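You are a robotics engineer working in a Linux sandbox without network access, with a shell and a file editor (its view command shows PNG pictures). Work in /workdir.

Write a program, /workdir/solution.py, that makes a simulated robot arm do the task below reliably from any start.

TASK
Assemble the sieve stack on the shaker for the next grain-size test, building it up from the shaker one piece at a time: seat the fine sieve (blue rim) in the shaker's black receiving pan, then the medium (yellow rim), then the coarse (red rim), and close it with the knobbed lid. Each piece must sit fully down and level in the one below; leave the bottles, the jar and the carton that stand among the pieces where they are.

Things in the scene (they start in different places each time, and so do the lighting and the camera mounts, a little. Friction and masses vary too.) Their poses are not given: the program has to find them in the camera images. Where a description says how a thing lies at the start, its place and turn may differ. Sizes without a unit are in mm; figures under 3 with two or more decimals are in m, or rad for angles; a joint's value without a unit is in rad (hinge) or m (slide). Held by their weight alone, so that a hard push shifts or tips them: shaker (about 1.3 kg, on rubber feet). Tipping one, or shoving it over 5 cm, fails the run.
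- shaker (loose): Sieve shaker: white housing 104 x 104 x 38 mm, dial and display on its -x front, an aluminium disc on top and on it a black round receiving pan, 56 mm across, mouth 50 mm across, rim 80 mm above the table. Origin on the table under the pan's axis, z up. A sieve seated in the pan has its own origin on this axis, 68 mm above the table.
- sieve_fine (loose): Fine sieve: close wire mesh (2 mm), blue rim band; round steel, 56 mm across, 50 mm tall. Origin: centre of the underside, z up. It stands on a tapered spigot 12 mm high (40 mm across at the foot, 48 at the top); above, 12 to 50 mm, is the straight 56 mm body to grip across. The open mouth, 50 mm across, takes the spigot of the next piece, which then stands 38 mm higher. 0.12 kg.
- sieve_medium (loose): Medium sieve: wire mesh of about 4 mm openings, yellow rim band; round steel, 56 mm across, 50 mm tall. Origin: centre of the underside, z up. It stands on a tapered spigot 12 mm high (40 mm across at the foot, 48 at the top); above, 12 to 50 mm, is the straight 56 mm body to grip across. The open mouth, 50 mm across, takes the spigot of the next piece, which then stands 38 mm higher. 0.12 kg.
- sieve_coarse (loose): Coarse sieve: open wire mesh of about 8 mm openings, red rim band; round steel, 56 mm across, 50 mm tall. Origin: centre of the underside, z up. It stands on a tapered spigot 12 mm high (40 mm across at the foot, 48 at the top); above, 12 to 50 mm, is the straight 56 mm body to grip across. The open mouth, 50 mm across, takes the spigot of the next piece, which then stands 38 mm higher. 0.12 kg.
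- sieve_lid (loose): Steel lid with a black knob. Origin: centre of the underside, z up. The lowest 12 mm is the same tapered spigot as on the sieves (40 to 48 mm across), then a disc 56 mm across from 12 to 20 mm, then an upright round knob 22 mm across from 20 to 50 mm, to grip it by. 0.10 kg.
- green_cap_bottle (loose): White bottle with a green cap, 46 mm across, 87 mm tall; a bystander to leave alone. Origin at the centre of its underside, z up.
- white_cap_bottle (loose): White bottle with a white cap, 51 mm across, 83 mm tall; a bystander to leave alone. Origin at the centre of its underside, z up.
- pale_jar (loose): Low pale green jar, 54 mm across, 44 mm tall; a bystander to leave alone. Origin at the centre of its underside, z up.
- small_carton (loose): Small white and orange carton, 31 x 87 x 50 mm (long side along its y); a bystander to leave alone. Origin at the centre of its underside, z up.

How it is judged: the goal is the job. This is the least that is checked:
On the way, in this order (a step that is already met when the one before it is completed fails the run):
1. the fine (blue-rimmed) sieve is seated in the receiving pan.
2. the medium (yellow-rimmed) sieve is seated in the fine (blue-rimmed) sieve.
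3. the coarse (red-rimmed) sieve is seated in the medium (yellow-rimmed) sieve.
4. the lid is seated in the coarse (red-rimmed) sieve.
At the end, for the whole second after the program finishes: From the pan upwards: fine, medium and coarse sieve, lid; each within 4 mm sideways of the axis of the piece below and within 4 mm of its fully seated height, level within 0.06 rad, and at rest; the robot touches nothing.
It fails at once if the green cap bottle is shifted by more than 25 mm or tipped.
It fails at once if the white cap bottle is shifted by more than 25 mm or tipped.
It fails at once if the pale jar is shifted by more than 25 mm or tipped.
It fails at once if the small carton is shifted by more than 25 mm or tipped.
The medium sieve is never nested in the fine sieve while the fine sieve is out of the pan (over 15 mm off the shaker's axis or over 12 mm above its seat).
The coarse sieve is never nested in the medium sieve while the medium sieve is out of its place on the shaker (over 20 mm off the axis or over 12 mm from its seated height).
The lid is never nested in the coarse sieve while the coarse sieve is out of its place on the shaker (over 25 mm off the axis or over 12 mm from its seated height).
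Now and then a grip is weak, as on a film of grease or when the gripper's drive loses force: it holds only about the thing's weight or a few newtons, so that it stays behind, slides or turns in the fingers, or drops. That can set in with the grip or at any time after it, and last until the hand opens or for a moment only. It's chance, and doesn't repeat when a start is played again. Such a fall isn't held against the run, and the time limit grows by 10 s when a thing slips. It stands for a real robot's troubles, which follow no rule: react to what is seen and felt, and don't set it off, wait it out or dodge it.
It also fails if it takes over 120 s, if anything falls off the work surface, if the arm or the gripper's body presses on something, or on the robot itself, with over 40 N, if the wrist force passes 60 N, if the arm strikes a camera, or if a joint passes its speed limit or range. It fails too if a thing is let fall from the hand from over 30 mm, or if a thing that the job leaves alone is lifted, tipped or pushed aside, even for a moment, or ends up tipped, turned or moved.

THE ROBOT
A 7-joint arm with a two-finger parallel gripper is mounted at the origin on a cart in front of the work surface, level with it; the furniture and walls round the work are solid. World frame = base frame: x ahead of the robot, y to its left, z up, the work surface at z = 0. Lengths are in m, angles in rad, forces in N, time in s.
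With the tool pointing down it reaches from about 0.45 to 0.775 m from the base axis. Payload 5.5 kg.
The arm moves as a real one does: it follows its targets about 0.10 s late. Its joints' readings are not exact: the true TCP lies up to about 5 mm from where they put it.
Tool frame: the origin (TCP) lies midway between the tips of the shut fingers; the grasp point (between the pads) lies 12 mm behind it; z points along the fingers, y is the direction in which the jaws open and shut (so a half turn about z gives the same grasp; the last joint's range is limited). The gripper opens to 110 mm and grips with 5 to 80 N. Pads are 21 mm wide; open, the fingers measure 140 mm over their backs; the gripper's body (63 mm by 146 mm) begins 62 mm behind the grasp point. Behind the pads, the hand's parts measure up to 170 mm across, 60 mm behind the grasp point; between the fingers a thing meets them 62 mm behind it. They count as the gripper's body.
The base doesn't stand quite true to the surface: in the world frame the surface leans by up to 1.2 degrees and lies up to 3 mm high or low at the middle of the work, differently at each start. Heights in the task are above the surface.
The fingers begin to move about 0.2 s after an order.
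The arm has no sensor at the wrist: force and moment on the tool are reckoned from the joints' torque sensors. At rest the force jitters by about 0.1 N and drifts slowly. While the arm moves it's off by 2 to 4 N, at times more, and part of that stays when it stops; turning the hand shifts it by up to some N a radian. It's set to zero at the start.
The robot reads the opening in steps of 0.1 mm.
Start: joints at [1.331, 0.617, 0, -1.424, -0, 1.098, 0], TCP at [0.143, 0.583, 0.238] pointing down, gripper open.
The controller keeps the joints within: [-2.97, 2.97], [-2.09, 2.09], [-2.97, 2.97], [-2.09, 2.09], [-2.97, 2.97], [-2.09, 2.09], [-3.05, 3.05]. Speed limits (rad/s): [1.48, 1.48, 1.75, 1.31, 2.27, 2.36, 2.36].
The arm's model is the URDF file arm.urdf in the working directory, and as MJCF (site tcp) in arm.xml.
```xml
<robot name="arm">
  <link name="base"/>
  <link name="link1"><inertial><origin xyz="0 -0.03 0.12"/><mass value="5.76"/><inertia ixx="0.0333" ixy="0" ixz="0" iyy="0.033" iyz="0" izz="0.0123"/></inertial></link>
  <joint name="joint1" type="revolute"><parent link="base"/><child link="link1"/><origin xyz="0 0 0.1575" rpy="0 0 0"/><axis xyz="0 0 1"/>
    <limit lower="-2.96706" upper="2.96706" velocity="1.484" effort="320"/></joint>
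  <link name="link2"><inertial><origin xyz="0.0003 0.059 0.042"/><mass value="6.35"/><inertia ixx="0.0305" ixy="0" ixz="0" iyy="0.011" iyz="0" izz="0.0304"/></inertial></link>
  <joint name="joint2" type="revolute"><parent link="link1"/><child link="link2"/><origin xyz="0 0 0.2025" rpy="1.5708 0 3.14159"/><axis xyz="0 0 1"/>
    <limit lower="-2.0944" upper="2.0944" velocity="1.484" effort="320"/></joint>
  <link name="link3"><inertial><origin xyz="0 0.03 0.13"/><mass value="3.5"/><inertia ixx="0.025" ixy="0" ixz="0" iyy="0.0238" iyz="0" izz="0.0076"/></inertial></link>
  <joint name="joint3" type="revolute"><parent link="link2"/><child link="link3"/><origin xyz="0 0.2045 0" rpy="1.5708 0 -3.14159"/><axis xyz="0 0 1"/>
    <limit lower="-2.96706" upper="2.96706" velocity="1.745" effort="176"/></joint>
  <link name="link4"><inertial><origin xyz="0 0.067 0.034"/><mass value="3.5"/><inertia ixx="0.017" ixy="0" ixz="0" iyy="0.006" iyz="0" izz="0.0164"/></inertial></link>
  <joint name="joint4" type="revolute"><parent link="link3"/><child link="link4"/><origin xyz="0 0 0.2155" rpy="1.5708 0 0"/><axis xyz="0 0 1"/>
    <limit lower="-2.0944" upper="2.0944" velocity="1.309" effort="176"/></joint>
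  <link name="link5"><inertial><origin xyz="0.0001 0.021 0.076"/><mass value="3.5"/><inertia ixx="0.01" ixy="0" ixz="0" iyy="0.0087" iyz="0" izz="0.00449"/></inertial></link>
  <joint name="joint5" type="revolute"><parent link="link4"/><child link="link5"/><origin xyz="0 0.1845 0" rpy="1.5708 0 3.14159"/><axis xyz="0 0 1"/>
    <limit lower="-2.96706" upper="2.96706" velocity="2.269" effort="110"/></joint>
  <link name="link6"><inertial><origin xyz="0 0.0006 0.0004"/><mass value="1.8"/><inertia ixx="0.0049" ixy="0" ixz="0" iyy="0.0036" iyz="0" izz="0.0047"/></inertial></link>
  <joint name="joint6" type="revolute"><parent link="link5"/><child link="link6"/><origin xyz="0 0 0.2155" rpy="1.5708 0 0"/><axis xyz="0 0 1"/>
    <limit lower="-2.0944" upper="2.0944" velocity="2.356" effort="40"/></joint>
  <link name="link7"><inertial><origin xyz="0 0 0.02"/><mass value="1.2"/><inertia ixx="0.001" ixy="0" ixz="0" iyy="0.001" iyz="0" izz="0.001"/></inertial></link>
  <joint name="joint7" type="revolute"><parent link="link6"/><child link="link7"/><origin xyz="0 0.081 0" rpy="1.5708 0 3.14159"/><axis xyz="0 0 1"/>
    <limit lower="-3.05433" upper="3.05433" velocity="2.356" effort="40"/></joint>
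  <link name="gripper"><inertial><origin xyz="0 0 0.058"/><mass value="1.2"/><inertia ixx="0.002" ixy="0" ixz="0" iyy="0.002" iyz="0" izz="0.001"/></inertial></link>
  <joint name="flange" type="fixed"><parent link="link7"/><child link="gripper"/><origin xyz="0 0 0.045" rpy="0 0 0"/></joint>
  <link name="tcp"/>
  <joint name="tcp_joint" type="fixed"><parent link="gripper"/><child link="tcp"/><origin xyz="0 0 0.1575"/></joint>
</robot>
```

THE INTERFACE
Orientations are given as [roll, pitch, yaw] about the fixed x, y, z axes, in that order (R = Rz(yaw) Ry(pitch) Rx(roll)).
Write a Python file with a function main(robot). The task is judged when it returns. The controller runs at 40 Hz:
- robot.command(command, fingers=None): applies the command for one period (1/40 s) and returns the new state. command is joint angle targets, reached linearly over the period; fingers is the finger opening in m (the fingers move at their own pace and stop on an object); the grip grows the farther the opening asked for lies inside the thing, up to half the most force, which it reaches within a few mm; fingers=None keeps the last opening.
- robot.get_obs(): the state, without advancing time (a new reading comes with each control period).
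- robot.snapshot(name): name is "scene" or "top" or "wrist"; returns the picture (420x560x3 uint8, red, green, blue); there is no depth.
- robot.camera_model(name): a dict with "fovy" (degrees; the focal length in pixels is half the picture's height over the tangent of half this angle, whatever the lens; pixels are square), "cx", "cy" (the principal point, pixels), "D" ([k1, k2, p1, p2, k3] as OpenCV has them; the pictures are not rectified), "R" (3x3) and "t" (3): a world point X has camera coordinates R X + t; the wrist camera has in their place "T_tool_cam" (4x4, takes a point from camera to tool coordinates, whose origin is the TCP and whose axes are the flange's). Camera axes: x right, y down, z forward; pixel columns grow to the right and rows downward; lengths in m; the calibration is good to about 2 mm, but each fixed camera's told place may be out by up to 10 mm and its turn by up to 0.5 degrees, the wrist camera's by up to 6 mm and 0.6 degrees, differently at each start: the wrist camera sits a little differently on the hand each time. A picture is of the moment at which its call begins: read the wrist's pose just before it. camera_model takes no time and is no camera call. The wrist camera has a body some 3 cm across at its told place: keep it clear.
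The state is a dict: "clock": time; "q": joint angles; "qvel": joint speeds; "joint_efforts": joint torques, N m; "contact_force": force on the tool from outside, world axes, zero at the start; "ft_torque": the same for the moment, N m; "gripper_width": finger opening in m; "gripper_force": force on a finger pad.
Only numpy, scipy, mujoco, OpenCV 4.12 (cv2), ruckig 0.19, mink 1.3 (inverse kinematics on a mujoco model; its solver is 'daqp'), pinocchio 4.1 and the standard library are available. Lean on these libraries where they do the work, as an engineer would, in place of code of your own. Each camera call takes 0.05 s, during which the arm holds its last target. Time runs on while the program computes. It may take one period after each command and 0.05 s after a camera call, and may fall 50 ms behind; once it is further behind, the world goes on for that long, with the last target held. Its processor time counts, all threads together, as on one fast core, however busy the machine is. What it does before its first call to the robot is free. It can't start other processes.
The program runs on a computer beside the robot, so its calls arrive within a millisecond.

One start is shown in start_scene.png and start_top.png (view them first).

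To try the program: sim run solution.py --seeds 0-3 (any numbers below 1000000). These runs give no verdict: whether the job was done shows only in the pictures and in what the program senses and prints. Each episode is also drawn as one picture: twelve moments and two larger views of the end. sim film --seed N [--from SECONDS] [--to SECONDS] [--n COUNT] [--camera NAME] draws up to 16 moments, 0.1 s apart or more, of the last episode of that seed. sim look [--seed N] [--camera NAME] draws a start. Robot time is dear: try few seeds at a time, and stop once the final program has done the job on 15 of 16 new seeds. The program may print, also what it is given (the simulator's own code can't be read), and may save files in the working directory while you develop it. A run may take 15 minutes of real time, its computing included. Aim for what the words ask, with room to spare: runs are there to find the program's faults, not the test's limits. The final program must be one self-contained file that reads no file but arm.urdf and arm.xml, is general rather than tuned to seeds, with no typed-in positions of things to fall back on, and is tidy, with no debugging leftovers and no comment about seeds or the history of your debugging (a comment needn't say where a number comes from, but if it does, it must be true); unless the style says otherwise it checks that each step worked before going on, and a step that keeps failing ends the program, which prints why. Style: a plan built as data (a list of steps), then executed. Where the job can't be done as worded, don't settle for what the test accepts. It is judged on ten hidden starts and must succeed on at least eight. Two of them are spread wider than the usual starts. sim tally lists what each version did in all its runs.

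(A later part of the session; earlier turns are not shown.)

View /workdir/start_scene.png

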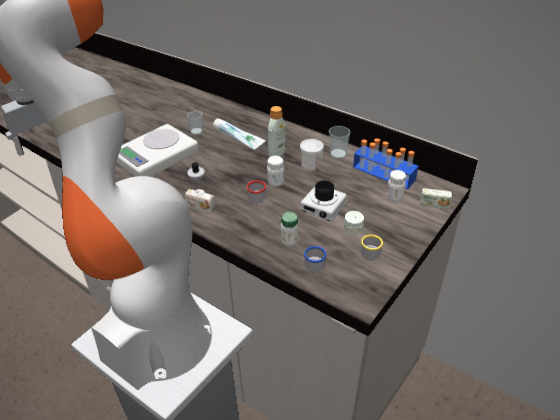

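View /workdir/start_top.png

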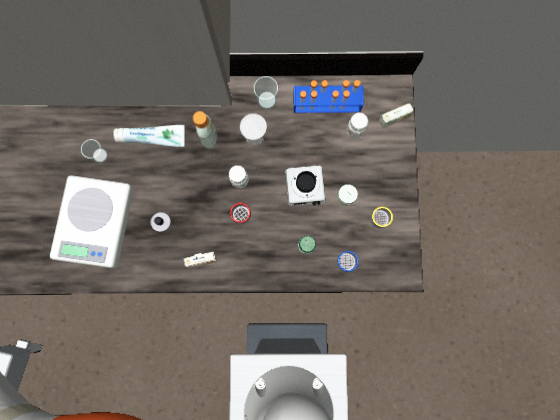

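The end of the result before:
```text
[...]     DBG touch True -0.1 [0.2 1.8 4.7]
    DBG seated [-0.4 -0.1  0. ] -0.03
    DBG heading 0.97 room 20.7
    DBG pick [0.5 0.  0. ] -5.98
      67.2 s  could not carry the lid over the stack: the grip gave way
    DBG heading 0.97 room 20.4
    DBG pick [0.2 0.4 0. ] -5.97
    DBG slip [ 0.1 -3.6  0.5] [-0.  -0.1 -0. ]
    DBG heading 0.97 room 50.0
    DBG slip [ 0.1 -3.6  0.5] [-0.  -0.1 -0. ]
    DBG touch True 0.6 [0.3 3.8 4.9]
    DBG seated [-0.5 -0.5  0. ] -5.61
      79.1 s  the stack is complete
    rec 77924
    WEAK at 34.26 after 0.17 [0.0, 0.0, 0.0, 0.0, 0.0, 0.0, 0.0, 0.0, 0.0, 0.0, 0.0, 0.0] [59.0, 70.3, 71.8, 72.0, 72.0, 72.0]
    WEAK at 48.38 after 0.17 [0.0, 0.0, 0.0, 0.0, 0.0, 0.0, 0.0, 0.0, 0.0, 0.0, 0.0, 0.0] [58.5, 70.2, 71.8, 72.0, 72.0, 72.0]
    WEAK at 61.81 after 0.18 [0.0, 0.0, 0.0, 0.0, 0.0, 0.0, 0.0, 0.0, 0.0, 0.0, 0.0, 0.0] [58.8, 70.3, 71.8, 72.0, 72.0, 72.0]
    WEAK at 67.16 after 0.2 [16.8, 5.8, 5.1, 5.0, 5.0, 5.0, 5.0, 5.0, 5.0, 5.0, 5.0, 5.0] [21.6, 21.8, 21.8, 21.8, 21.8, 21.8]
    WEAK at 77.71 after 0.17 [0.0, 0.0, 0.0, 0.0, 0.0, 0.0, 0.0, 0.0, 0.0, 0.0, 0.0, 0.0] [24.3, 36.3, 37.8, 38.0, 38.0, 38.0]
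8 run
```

```bash
cd /workdir; sed -i 's/if F\[i\] > 35 and t0 is None:/if F[i] > 35 and t0 is None and C[i] < W[i] - 0.003:/' dev/hook.py; python3 -c "
from dev.rp import *
ims=[]
for k in (46003,47247,17245,8130,99761,2904,14828,77924):
  r=load(k);h=hm(r['clutter']).copy()
  for n,p in r['place'].items():
    if n=='pan' or k==46003: cv2.circle(h,(int((239-(p[1]+.44)/.004)*3),int((144-(p[0]-.3)/.004)*3)),21,(255,255,255),1)
  ims+=[np.hstack([h,cv2.resize(r['snap'][0][2][80:310,95:465],(720,435))])]
montage(ims,2,.65)
r=load(99761);snaps(r,23,28,n=5,fn='dev/m2.png');grip(r,33,40)
"
```

View /workdir/dev/m.png

View /workdir/dev/m2.png

```text
33.508 [ 533. -119.  103.] [ 0.1 -2.2  0.4] 107.0 0.0
33.533 [ 533. -119.  103.] [ 0.2 -2.3  1.4] 100.8 0.0
33.558 [ 533. -119.  101.] [ 0.4 -2.4  2.2] 93.0 0.0
33.583 [ 533. -119.   99.] [ 0.3 -1.8  2.2] 84.8 0.0
33.608 [ 533. -119.   96.] [-0.1 -1.4  2.3] 79.5 0.0
33.633 [ 533. -119.   93.] [-0.2 -1.1  2.4] 76.4 0.0
33.658 [ 533. -119.   89.] [ 0.3 -0.5  1.6] 74.7 0.0
33.683 [ 533. -119.   85.] [-0.  -0.7  0.7] 73.5 0.0
33.708 [ 533. -119.   80.] [ 0.  -0.4 -0.4] 72.9 0.0
33.733 [ 533. -119.   75.] [-0.9 -0.7 -1. ] 72.5 0.0
33.758 [ 533. -119.   71.] [-0.7 -0.5 -1.7] 72.3 0.0
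33.783 [ 533. -119.   67.] [-1.1 -1.3 -3. ] 72.2 0.0
33.808 [ 533. -119.   63.] [-0.7 -1.5 -3.6] 72.1 0.0
33.858 [ 532. -119.   59.] [-1.  -1.2 -3.7] 72.0 0.0
34.933 [ 532. -120.   24.] [ 0.4 -0.3 -2. ] 69.0 0.0
34.958 [ 532. -120.   24.] [ 0.5 -0.1 -2. ] 62.9 0.0
34.983 [ 532. -120.   24.] [ 0.3 -0.2 -2. ] 56.1 0.92
35.008 [ 532. -120.   24.] [ 0.5 -0.1 -1.9] 55.4 40.0
```

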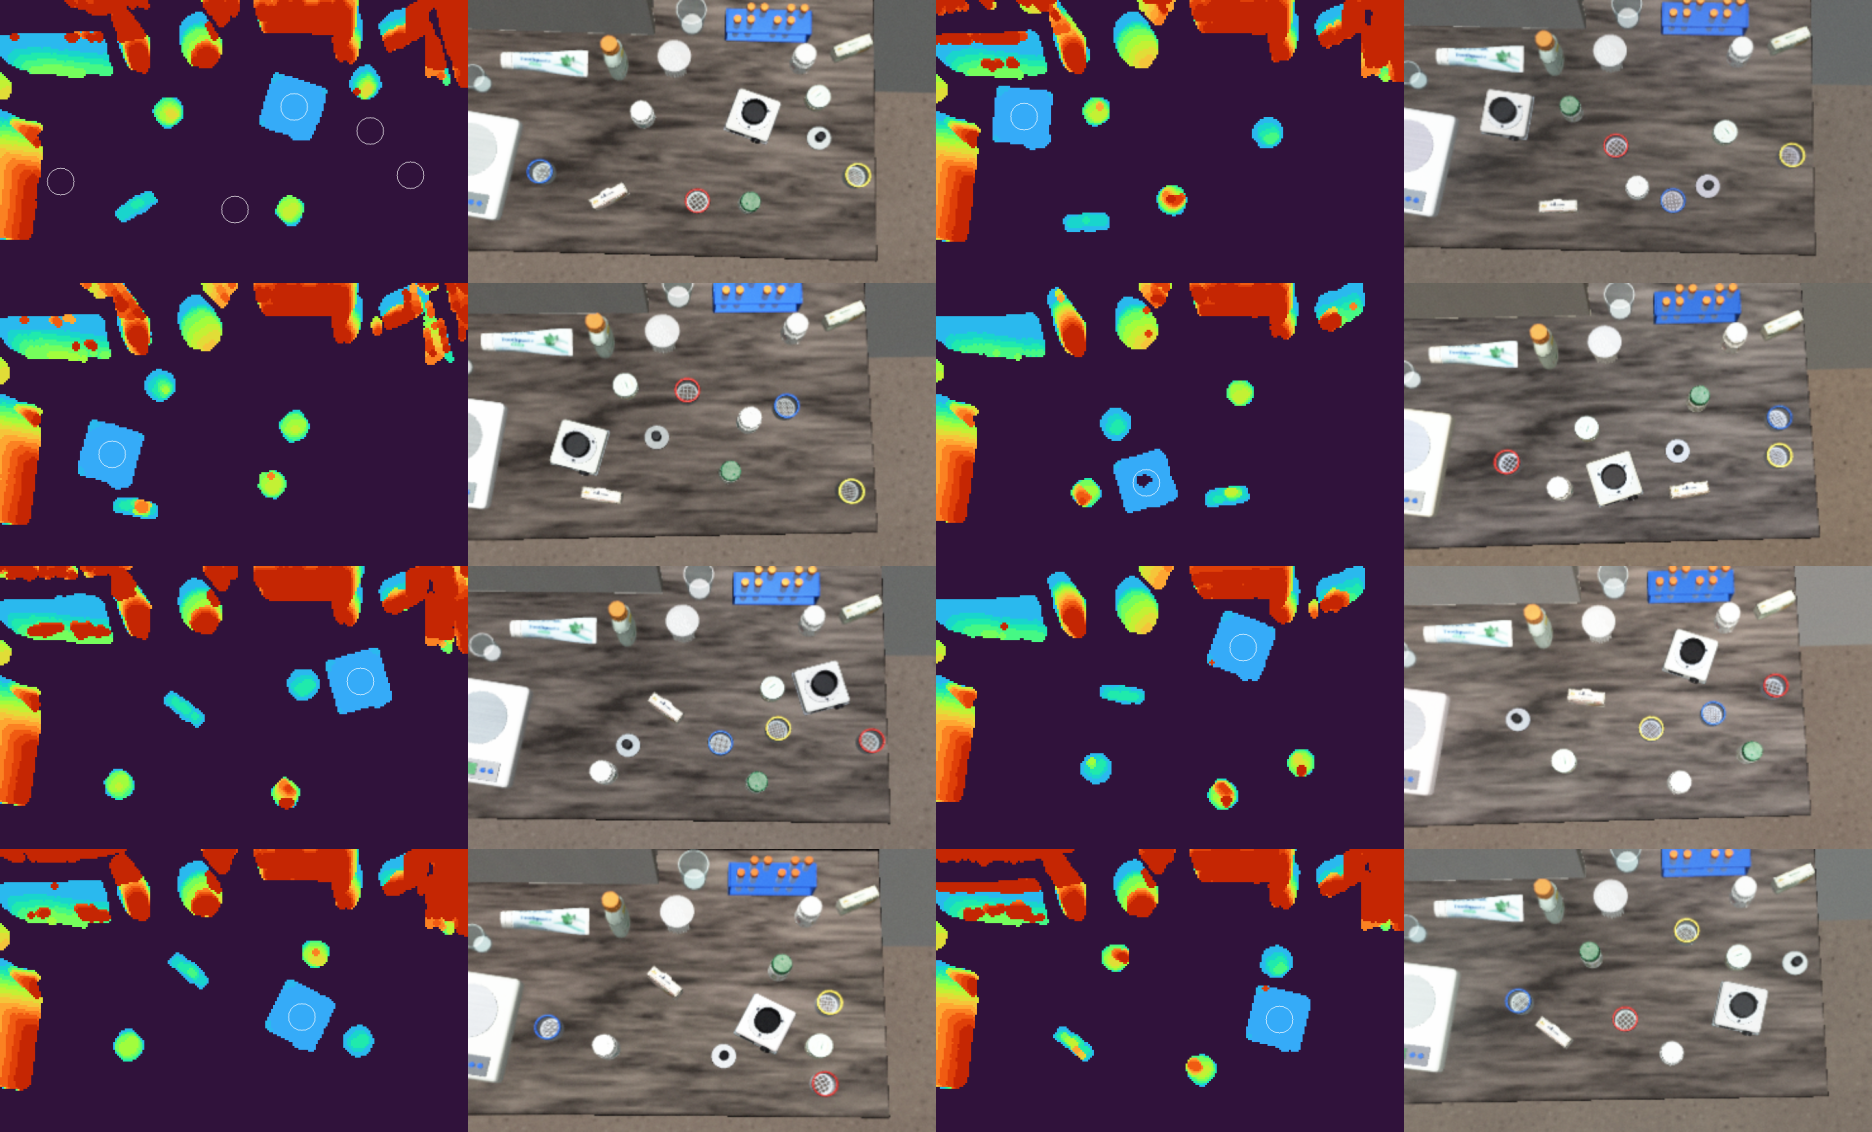

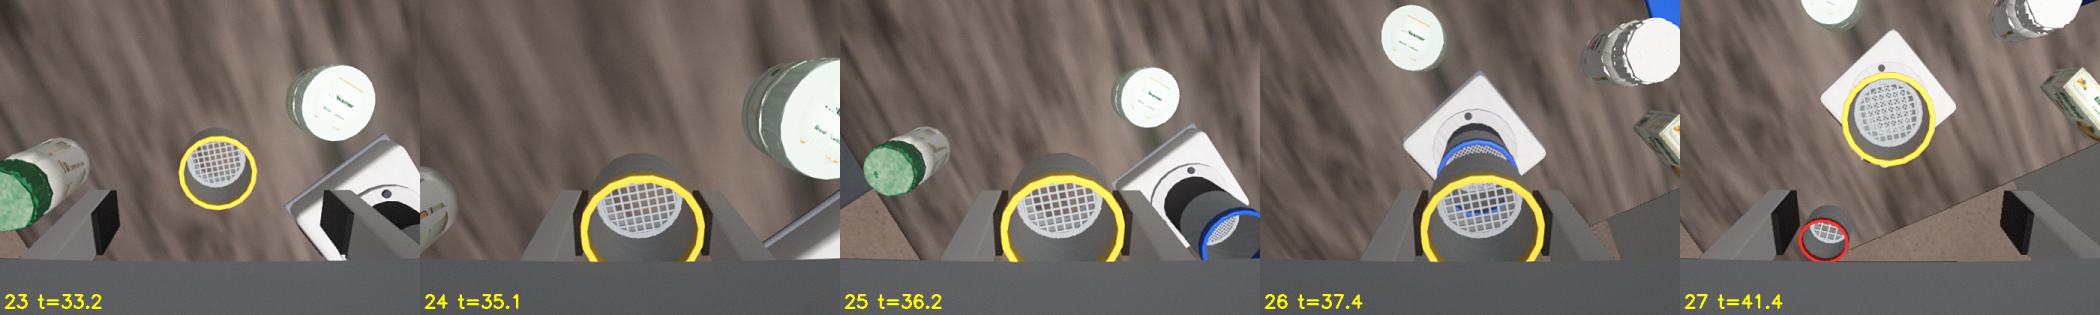

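```bash
cd /workdir; python3 - <<'E'
from dev.ed import *
rep('''    boxes = [((-0.050, -0.050, -0.26), (0.050, 0.050, -0.157)),
             ((-0.032''','''    boxes = [((-0.032''')
rep("RETRIES = 4","TALLEST_BYSTANDER = 0.09\nRETRIES = 4")
rep('''    def obstacles(self, without=None):
        heights = self.clutter.copy()''','''    def obstacles(self, without=None, cap=None):
        heights = self.clutter.clip(0, cap)''')
between('''        """The heading at which the hand has most room''','''    def low_route''','''        """The heading at which the hand has most room, and the least turn if there is a choice.

        The map overstates heights, so only what lies under the tallest bystander's height can
        rule a heading out; the rest is avoided as far as possible.
        """
        certain, possible = self.obstacles(without, TALLEST_BYSTANDER), self.obstacles(without)
        bearings = azimuth(position), azimuth(self.place[PAN])
        options = []
        for heading in np.arange(max(bearings) - WRIST_TURN, min(bearings) + WRIST_TURN, 0.08):
            room = certain.clearances(pose(position, heading), opening).min()
            spare = possible.clearances(pose(position, heading), opening)
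            merit = min(room, 0.015) + min(spare.min(), 0.015) + 0.3 * spare.clip(0, 0.03).mean()
            if room > 0.002:
                options.append((merit - 0.001 * abs(heading - self.arm.pose[3]), heading, room, spare.min()))
        if not options:
            raise StepFailed(f"no room for the hand at {position.round(3)}")
        if max(options)[3] < 0.015: print("DBG heading", np.round(max(options)[1:], 3))
        return max(options)[1]

''')
rep('''            rays = self.wrist.rays(pixels)

            def errors(slip)''','''            if part is not LID:     # leave out where the hand's body cuts the rim off
                pixels = pixels[pixels[:, 1] < pixels[:, 1].max() - 5]
            rays = self.wrist.rays(pixels)

            def errors(slip)''')
rep('''        low, high = self.work_area

        def usable(points):
            reach = np.linalg.norm(points, axis=1)
            return points[np.all((points > low) & (points < high), axis=1)
                          & (reach > REACH[0]) & (reach < REACH[1])]
''','')
rep("usable(axis + STANDOFF * ring)])","self.usable(axis + STANDOFF * ring)])")
rep("start, usable(self.map","start, self.usable(self.map")
rep('''    def low_route(self''','''    def usable(self, points):
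        """Those of the (x, y) points that are within reach and surely over the bench."""
        (low, high), reach = self.work_area, np.linalg.norm(points, axis=1)
        return points[np.all((points > low) & (points < high), axis=1)
                      & (reach > REACH[0]) & (reach < REACH[1])]

    def low_route(self''')
rep('''["gripper_force"] < 25''','''["gripper_force"] < 33''')
between('''        for reach, turn, sweep in ((0.50''','''        for part in PARTS:
            seen =''','''        for viewpoint in SCAN:
            self.arm.move(viewpoint)
            self.scan_views.append(self.look())
''')
rep('''def hand_frame(p):''','''SCAN = [pose(reach * direction(angle) + 0.25 * UP, angle + turn)
        for reach, turn, sweep in ((0.50, np.pi / 2, np.linspace(0.66, -0.62, 6)),
                                   (0.68, -np.pi / 2, np.linspace(-0.38, 0.60, 6)))
        for angle in sweep]


def hand_frame(p):''')
rep('''        arm = self.arm
        opening = part.grip_width + 0.016
''','''        arm = self.arm
        if part not in self.place:
            self.search(part)
        opening = part.grip_width + 0.016
''')
rep('''            raise StepFailed(f"the {part.name} is not where it was")
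        print("DBG pick", ((sighting.position-self.place[part])*1000).round(1), round((sighting.oversize)*1000,2))
''','''            raise StepFailed(f"the {part.name} is not where it was")
''')
rep('''        print("DBG route", np.round(route,3).tolist())\n''','')
rep('''        print("DBG slip", (self.as_gripped*1000).round(1), ((now - self.as_gripped)*1000).round(1))''','''        if np.any(np.abs(now - self.as_gripped) > SLIP_LIMIT / 2): print("DBG slip", ((now - self.as_gripped)*1000).round(1))''')
rep('''        self.move_loaded(pose((*seat[:2], height), heading))
''','''        arm.move(pose((*seat[:2], height), heading), 0.3, 1.0)
''')
between("    def insert(self, part):","@dataclass(frozen=True)\nclass Step",'''    def lower_and_release(self, part, spot, slip, feel_from):
        """Stand the held piece upright on the spot, feeling for contact over the last stretch."""
        arm, heading = self.arm, self.arm.pose[3]
        jaw_axis = direction(heading + np.pi / 2)
        goal = pose((0, 0, 0), heading, -slip[2] * jaw_axis[:2])
        goal[:3] = spot - (hand_frame(goal) @ held_frame(part, slip))[:3, 3]
        arm.move(at_height(goal, arm.pose[2]), 0.25, 0.8)
        arm.move(at_height(goal, min(arm.pose[2], goal[2] + feel_from)), 0.25, 0.8)
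        if arm.pose[2] < goal[2] + 0.004 or not arm.feel_down(goal[2] + 0.003, 0.014, 3.0):
            arm.feel_down(goal[2] - 0.004, 0.005, 2.5)
        print(f"DBG touch {(arm.pose[2]-goal[2])*1000:.1f}", end="; ")
        self.let_go(part)
        self.place[part] = spot
        arm.move(pose((*arm.pose[:2], spot[2] + part.top + 0.025), heading))

    def insert(self, part):
        if not self.holding():
            raise StepFailed(f"the {part.name} has dropped")
        slip = self.slip_in_hand(part)
        if np.any(np.abs(slip) > (0.008, 0.016, 0.3)):
            raise StepFailed(f"the {part.name} hangs askew in the fingers")
        if np.all(np.abs(slip) < SLIP_LIMIT):
            slip = np.zeros(3)
        self.lower_and_release(part, self.seat_position(), slip, SPIGOT + 0.004)

    def confirm(self, part):
        seat = self.seat_position()
        view = self.look_down_on(seat, part.top, self.arm.pose[3], 0.03)
        sighting = self.sight_near(view, part, seat, 0.003)
        if not sighting:
            raise StepFailed(f"the {part.name} is not seated")
        print("DBG seated", ((sighting.position-seat)*1000).round(1), round((sighting.oversize)*1000,2))
        self.place[part] = sighting.position
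        self.stack.append(part)

    # ---- recovery

    def recover(self, part):
        """Empty the hand and find out how things stand, so that the plan can resume."""
        arm = self.arm
        arm.settle()
        if self.holding():
            self.put_down(part)
            return
        if self.grip_width is not None:
            self.let_go(part)
        self.last_held = np.array([*arm.pose[:2], 0.0])
        self.place.pop(part, None)
        arm.move(at_height(arm.pose, min(max(arm.pose[2] + 0.03, 0.12), CEILING)))
        if np.linalg.norm(self.last_held[:2] - self.place[PAN][:2]) < STANDOFF - 0.02:
            if not self.inspect_stack(part):
                self.square_up(part)
                if not self.inspect_stack(part):
                    raise StepFailed("something lies askew on the stack")

    def put_down(self, part):
        """Set the held piece back where it stood, or else on the nearest bare bench."""
        arm, spot = self.arm, self.place[part]
        if np.linalg.norm(arm.pose[:2] - spot[:2]) < 0.005 and arm.pose[2] < part.grip_height + 0.004:
            self.let_go(part)
            arm.move(at_height(arm.pose, part.top + 0.025))
            return
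        now = self.pose_in_hand(part)
        slip = np.array([0, 0.015, 0]) if now is None or self.as_gripped is None else now - self.as_gripped
        if np.linalg.norm(arm.pose[:2] - spot[:2]) > 0.005:
            obstacles = self.obstacles(part)
            floor = obstacles.floor(part.grip_width + 0.016)
            spots = np.vstack([arm.pose[:2], self.usable(self.map.xy[::2, ::2].reshape(-1, 2))])
            spots = spots[obstacles.value_at(floor, spots) < part.grip_height]
            spot = np.append(min(spots, key=lambda xy: np.linalg.norm(xy - arm.pose[:2]), default=spot[:2]), 0)
            height = obstacles.passing_height(arm.pose, spot, part.grip_width, part.grip_height + slip[1])
            arm.move(at_height(arm.pose, max(arm.pose[2], height)), 0.25, 0.8)
            arm.move(pose((*spot[:2], arm.pose[2]), arm.pose[3]), 0.25, 0.8)
        if not self.holding():
            self.recover(part)
            return
        self.lower_and_release(part, spot, slip, 0.012)

    def inspect_stack(self, part):
        """See which piece tops the stack now; returns False if none shows upright and in place."""
        seats = {**{piece: self.place[piece] for piece in self.stack}, part: self.seat_position()}
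        view = self.look_down_on(seats[part], part.top, self.arm.pose[3], 0.03)
        for level, top in reversed(list(enumerate(seats))):
            sighting = self.sight_near(view, top, seats[top], 0.003 if top is part else 0.02)
            if sighting:
                for piece in self.stack:
                    del self.place[piece]
                self.stack = list(seats)[:level + 1]
                for piece in self.stack:
                    self.place[piece] = seats[piece] + sighting.position - seats[top]
                return True
        return False

    def square_up(self, part):
        """Centre a piece that lies askew in its seat by closing the fingers on it from two sides."""
        arm = self.arm
        grasp = self.seat_position() + (part.grip_height + 0.008) * UP
        turn = np.pi / 2 if arm.pose[3] < azimuth(grasp) else -np.pi / 2
        for heading in (arm.pose[3], arm.pose[3] + turn):
            self.travel(pose((*grasp[:2], min(grasp[2] + 0.05, CEILING)), heading))
            if not arm.feel_down(grasp[2], 0.03, 4.0):
                arm.set_fingers(part.grip_width)
                arm.set_fingers(FULL_OPEN)
            arm.move(at_height(arm.pose, min(grasp[2] + 0.05, CEILING)))

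    def search(self, part):
        """Find a dropped piece: first under where it was last held, then further and further off."""
        viewpoints = sorted(SCAN, key=lambda p: np.linalg.norm(p[:2] - self.last_held[:2]))
        for viewpoint in [None, *viewpoints]:
            if viewpoint is None:
                view = self.look_down_on(self.last_held, 0, self.arm.pose[3], 0.2)
            else:
                self.travel(viewpoint)
                view = self.look()
            for sighting in self.sight(view, part):
                self.place[part] = sighting.position
                return
        raise StepFailed(f"the {part.name} does not stand anywhere on the bench")


''')
rep("self.grip_width = self.as_gripped = None","self.grip_width = self.as_gripped = self.last_held = None")
between('''    def along(self, floor''','''    def passing_height''','''    def value_at(self, floor, xy):
        cells = ((xy - self.grid.ORIGIN) / self.grid.CELL).round().astype(int)
        cells = cells.clip(0, (floor.shape[1] - 1, floor.shape[0] - 1))
        return floor[cells[..., 1], cells[..., 0]]

    def along(self, floor, start, end):
        """The floor's values along straight lines; start and end broadcast against each other."""
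        shares = np.linspace(0, 1, 120)[:, None]
        return self.value_at(floor, start[..., None, :2] * (1 - shares) + end[..., None, :2] * shares)

''')
save()
E
cat > dev/t3.py <<'E'
from rp import *
import io,contextlib
S.Arm.settle=lambda s:None
for k in (47247,17245,8130,99761,2904,14828,77924):
    r=load(k);F=Fake(r);j=S.Assembler(F,kin);j.wrist.mount=r['mount'];ref=None;out=[];n=0;prev=False
    for i,(nm,o,im) in enumerate(r['snap']):
        held=o['gripper_force']>1
        if held:
            if o['gripper_width']<.03:p=S.LID
            else:p=max(S.PIECES[:3],key=lambda p:(S.colour_score(im,p.colour)[200:350,180:380]>1).sum())
            F.i=i;x=j.pose_in_hand(p)
            if not prev: ref=x
            else: out.append(x-ref)
        prev=held
    print(k,(np.abs(out).max(0)*1e3).round(1))
E
cd dev; python3 t3.py; python3 -c "
from rp import *
print(S.hand_frame(S.pose((0,0,0),.7,-.3*S.direction(.7+np.pi/2)[:2]))@S.held_frame(S.FINE,(0,0,.3)))"
```

```text
47247 [ 0.2  0.4 13.5]
17245 [ 0.2  0.3 10. ]
8130 [ 0.3  0.4 11.9]
99761 [  1.4   0.5 114.1]
2904 [0.1 0.8 5.3]
14828 [ 0.6  0.9 11.9]
77924 [ 0.3  0.3 10.3]
[[ 0.7648 -0.6442  0.     -0.0027]
 [ 0.6442  0.7648 -0.     -0.0023]
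 [-0.      0.      1.     -0.0245]
 [ 0.      0.      0.      1.    ]]
```

```bash
cd /workdir/dev; python3 -c "
from rp import *
r=load(99761);j=S.Assembler(Fake(r),kin);ims=[]
for i in (24,26):
  im=cv2.remap(r['snap'][i][2],*j.wrist.maps,1);im2=im.copy();im2[S.colour_score(im,'yellow')>1]=(255,0,255)
  for p in S.outlines(im,'yellow'):
    for x,y in p: im2[int(y+.5),int(x+.5)]=(0,255,0)
  ims+=[im[200:360,180:400],im2[200:360,180:400]]
print(im[228:245,290]);montage(ims,2,3)"
```

View /workdir/dev/m.png

```text
[[102  95  81]
 [118  95  57]
 [118  96  47]
 [125 105  52]
 [123  99  47]
 [139 115  52]
 [202 169  65]
 [248 237  88]
 [252 246 103]
 [250 244 107]
 [250 243 101]
 [250 241 100]
 [249 238  94]
 [250 235  91]
 [250 232  83]
 [248 227  91]
 [233 214 170]]
```

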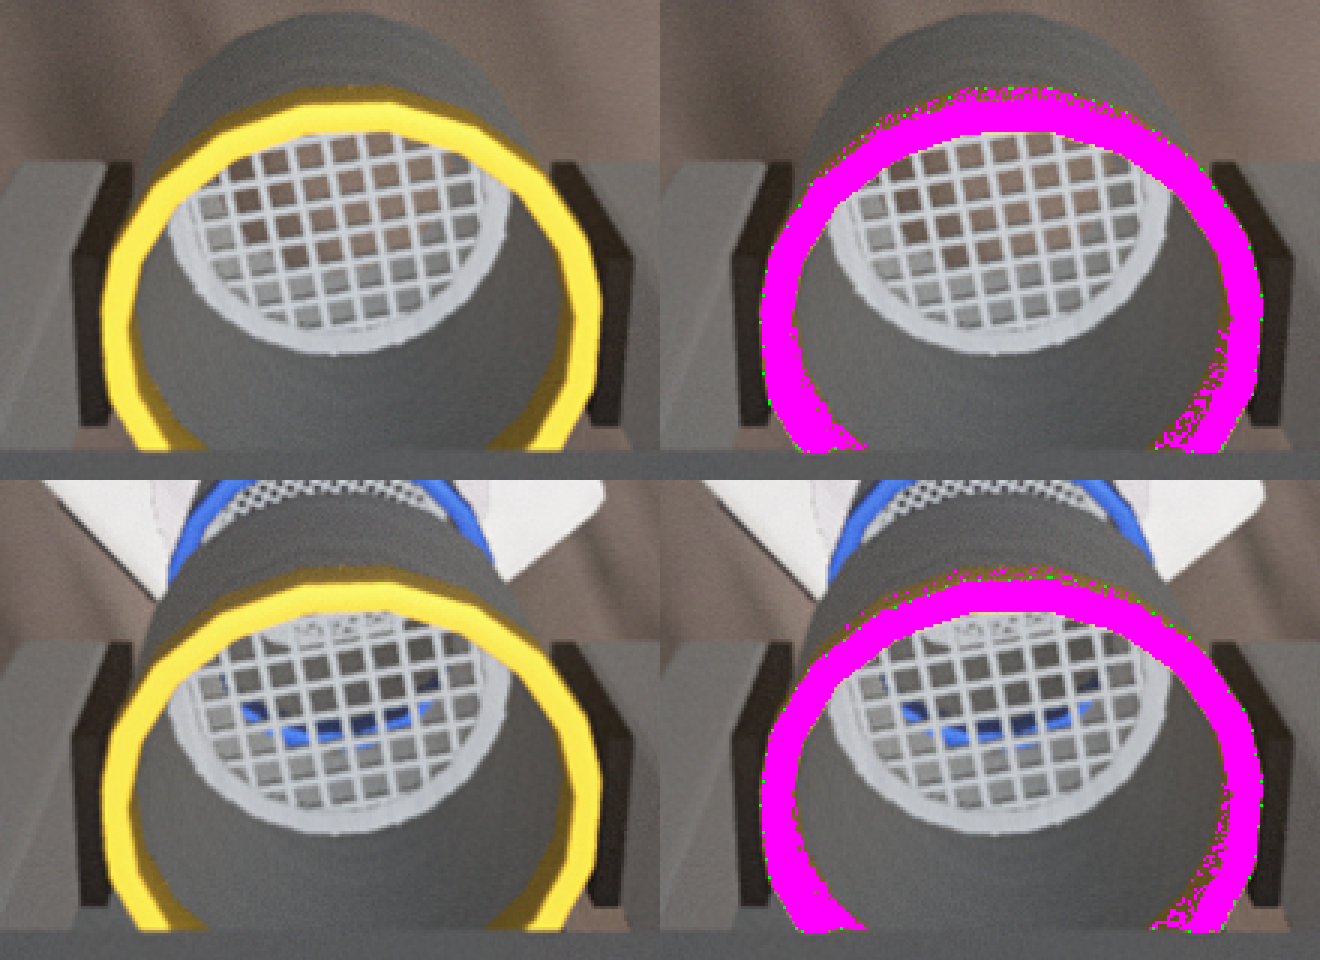

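```bash
cd /workdir; python3 - <<'E'
from dev.ed import *
rep("excess = (cv2.min(r, g) - b - 1.5 * np.abs(r - 1.1 * g)) / 0.22","excess = (cv2.min(r, g) - b - 2 * (np.abs(r - 1.15 * g) - 0.15 * r).clip(0)) / 0.21")
import dev.ed as e
e.s=e.s.replace("(RADIUS, 0.047, 0.050)","(RADIUS, 0.045, 0.050)")
save()
E
cd dev; sed -i 's/if not prev: ref=x/if not prev: ref=x;print((x*1e3).round(1),end=" ")/' t3.py; python3 t3.py; cd ..
cat > dev/drop.py <<'E'


# forced drops: (piece index, phase, seconds into phase)
def _force(plan):
    todo = list(plan); st = {"t": None, "phase": None}
    tick = Arm.tick; carry = Assembler.carry; bh = Assembler.best_heading; ins = Assembler.insert
    def c(s, part):
        st.update(job=s, part=part, phase="low", t0=s.arm.state["clock"])
        try: carry(s, part)
        finally: st["phase"] = None
    def b(s, *a):
        if st["phase"] == "low": st.update(phase="last", t0=s.arm.state["clock"])
        return bh(s, *a)
    def t(a):
        now = a.state["clock"]
        if todo and st["phase"] and PIECES[todo[0][0]] is st["part"] and st["phase"] == todo[0][1]:
            d = np.linalg.norm(a.measured_frame()[:2, 3] - st["job"].place[PAN][:2])
            if (now - st["t0"] > todo[0][2]) if st["phase"] == "low" else d < todo[0][2]:
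                print("\nFORCED", todo.pop(0), round(now, 2), a.pose.round(3)); st["t"] = now
        o = a.opening
        if st["t"] is not None and now - st["t"] < 0.2: a.opening = st["part"].grip_width + 0.002
        tick(a); a.opening = o
    Arm.tick = t; Assembler.best_heading = b
    for i, s in enumerate(PLAN):
        if s.action is carry: PLAN[i] = Step(s.title, c, s.part)
E
cat > dev/rund.sh <<'E'
#!/bin/bash
cd /workdir; cat solution.py dev/hook.py dev/drop.py > dev/traced.py; echo "_force($2)" >> dev/traced.py; sim run dev/traced.py --seeds $1 | grep -v "DBG adjust"
E
chmod +x dev/rund.sh; dev/rund.sh 12 '[(0,"low",1.2),(1,"low",1.0),(2,"last",0.025),(3,"low",0.9)]';  dev/rund.sh 10 '[(0,"last",0.035),(1,"last",0.10),(3,"last",0.03)]'
```

```text
[ -0.6  -0.8 -11.2] [ -0.9  -1.3 -12.3] [ -0.9  -1.5 -21. ] [ 0.  -2.8  0.1] 47247 [ 0.2  0.4 12.8]
[ -0.7  -1.2 -13.3] [ -0.7  -0.7 -11.1] [-0.3 -1.4 12.6] [ 0.1 -3.1  0.4] 17245 [0.2 0.3 9.7]
[ 0.1 -0.6  9.2] [ -0.5  -0.5 -17.5] [ 0.4  0.2 20. ] [-0.  -0.2 -1.5] [ 0.  -2.6  0.3] 8130 [ 0.3  0.4 10. ]
[ -1.   -1.6 -25.1] [-0.2 -0.6  6.2] [-0.3 -0.8 -7. ] [ 0.1 -3.3  0.5] [ 0.1 -3.4  0.5] 99761 [ 0.5  0.4 21.4]
[-0.6 -2.2  3.5] [ -0.6  -0.4 -22.2] [-0.7 -2.2 -8.8] [ 0.1 -3.4  0.3] 2904 [0.1 0.8 4.2]
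[ -1.   -1.4 -11. ] [-0.6 -1.  -6.5] [ 0.   0.  -5.2] [ 0.1 -2.2  0.3] 14828 [ 0.6  0.8 14.7]
[-0.5 -0.6 -7.6] [ 0.2 -0.1 17.8] [-0.1 -0.  -3.9] [ 0.1 -2.9  0.5] [ 0.1 -3.6  0.5] 77924 [ 0.3  0.3 16.7]
seed 12: stopped at 31.81 s: the program stopped with an error, or used up its computing time (31.81 s, 0.58 s of it while the program computed)
  peaks (forces smoothed over 0.04 s; joint_speed as a share of its limit): {'wrist_N': 3.73, 'joint_speed': 0.8}
  printed:
    Traceback (most recent call last):
      File "/workdir/dev/traced.py", line 948, in execute
        step.action(job, *filter(None, [step.part]))
        ~~~~~~~~~~~^^^^^^^^^^^^^^^^^^^^^^^^^^^^^^^^^
      File "/workdir/dev/traced.py", line 1006, in c
        try: carry(s, part)
             ~~~~~^^^^^^^^^
      File "/workdir/dev/traced.py", line 794, in carry
        self.move_loaded(pose((x, y, height), arm.pose[3]))
        ~~~~~~~~~~~~~~~~^^^^^^^^^^^^^^^^^^^^^^^^^^^^^^^^^^^
      File "/workdir/dev/traced.py", line 723, in move_loaded
        raise StepFailed("the grip gave way")
    program.StepFailed: the grip gave way
    
    During handling of the above exception, another exception occurred:
    
    Traceback (most recent call last):
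      File "/workdir/dev/traced.py", line 984, in main
        try: _main(R())
             ~~~~~^^^^^
      File "/workdir/dev/traced.py", line 963, in main
        execute(job, PLAN)
        ~~~~~~~^^^^^^^^^^^
      File "/workdir/dev/traced.py", line 955, in execute
        job.recover(step.part)
        ~~~~~~~~~~~^^^^^^^^^^^
      File "/workdir/dev/traced.py", line 855, in recover
        arm.move(at_height(arm.pose, min(max(arm.pose[2] + 0.03, 0.12), CEILING)))
        ~~~~~~~~^^^^^^^^^^^^^^^^^^^^^^^^^^^^^^^^^^^^^^^^^^^^^^^^^^^^^^^^^^^^^^^^^^
      File "/workdir/dev/traced.py", line 214, in move
        status = profile.update(request, result)
    ruckig.RuckigError: 
    [ruckig] error in step 1, dof: 0 input: 
    inp.current_position = [0]
    inp.current_velocity = [0]
    inp.current_acceleration = [0]
    inp.target_position = [1]
    inp.target_velocity = [0]
    inp.target_acceleration = [0]
    inp.max_velocity = [16.66666666666665]
    inp.max_acceleration = [49.99999999999996]
    inp.max_jerk = [499.9999999999995]
    inp.max_position = [inf]
    inp.min_position = [-inf]
    
    DBG heading [-1.709  0.016  0.014]
      25.3 s  could not carry the fine sieve over the stack: the grip gave way
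    DBG heading [-1.709  0.016  0.013]
    
    FORCED (0, 'low', 1.2) 30.58 [ 0.502  0.391  0.222 -1.709  0.     0.   ]
      31.2 s  could not carry the fine sieve over the stack: the grip gave way
    rec 46003
    WEAK at 25.27 after 0.17 [22.5, 7.7, 6.7, 6.6, 6.5, 0.0, 0.0, 0.0, 0.0, 0.0, 0.0, 0.0] [54.5, 54.6, 54.6, 66.7, 71.4, 71.9]
seed 12 drawn, picture: /workdir/pics/film_23_12.png
1 run
seed 10: ran (63.41 s, 0.81 s of it while the program computed)
  peaks (forces smoothed over 0.04 s; joint_speed as a share of its limit): {'wrist_N': 19.97, 'joint_speed': 0.8}
  printed:
    
    FORCED (0, 'last', 0.035) 25.51 [ 0.697 -0.118  0.122  1.604 -0.     0.   ]
      25.9 s  could not lower the fine sieve into its seat: the fine sieve is not to be seen in the fingers
    
    FORCED (1, 'last', 0.1) 35.06 [ 0.635 -0.094  0.16   1.773  0.     0.   ]
    DBG slip [-3.4 16.4 94.2]
      35.8 s  could not lower the medium sieve into its seat: the medium sieve hangs askew in the fingers
    DBG touch 2.7; DBG touch -4.0;   51.0 s  could not check that the medium sieve is seated: the medium sieve is not seated
      62.1 s  giving up: something lies askew on the stack
    rec 2904
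seed 10 drawn, picture: /workdir/pics/film_24_10.png
1 run
```

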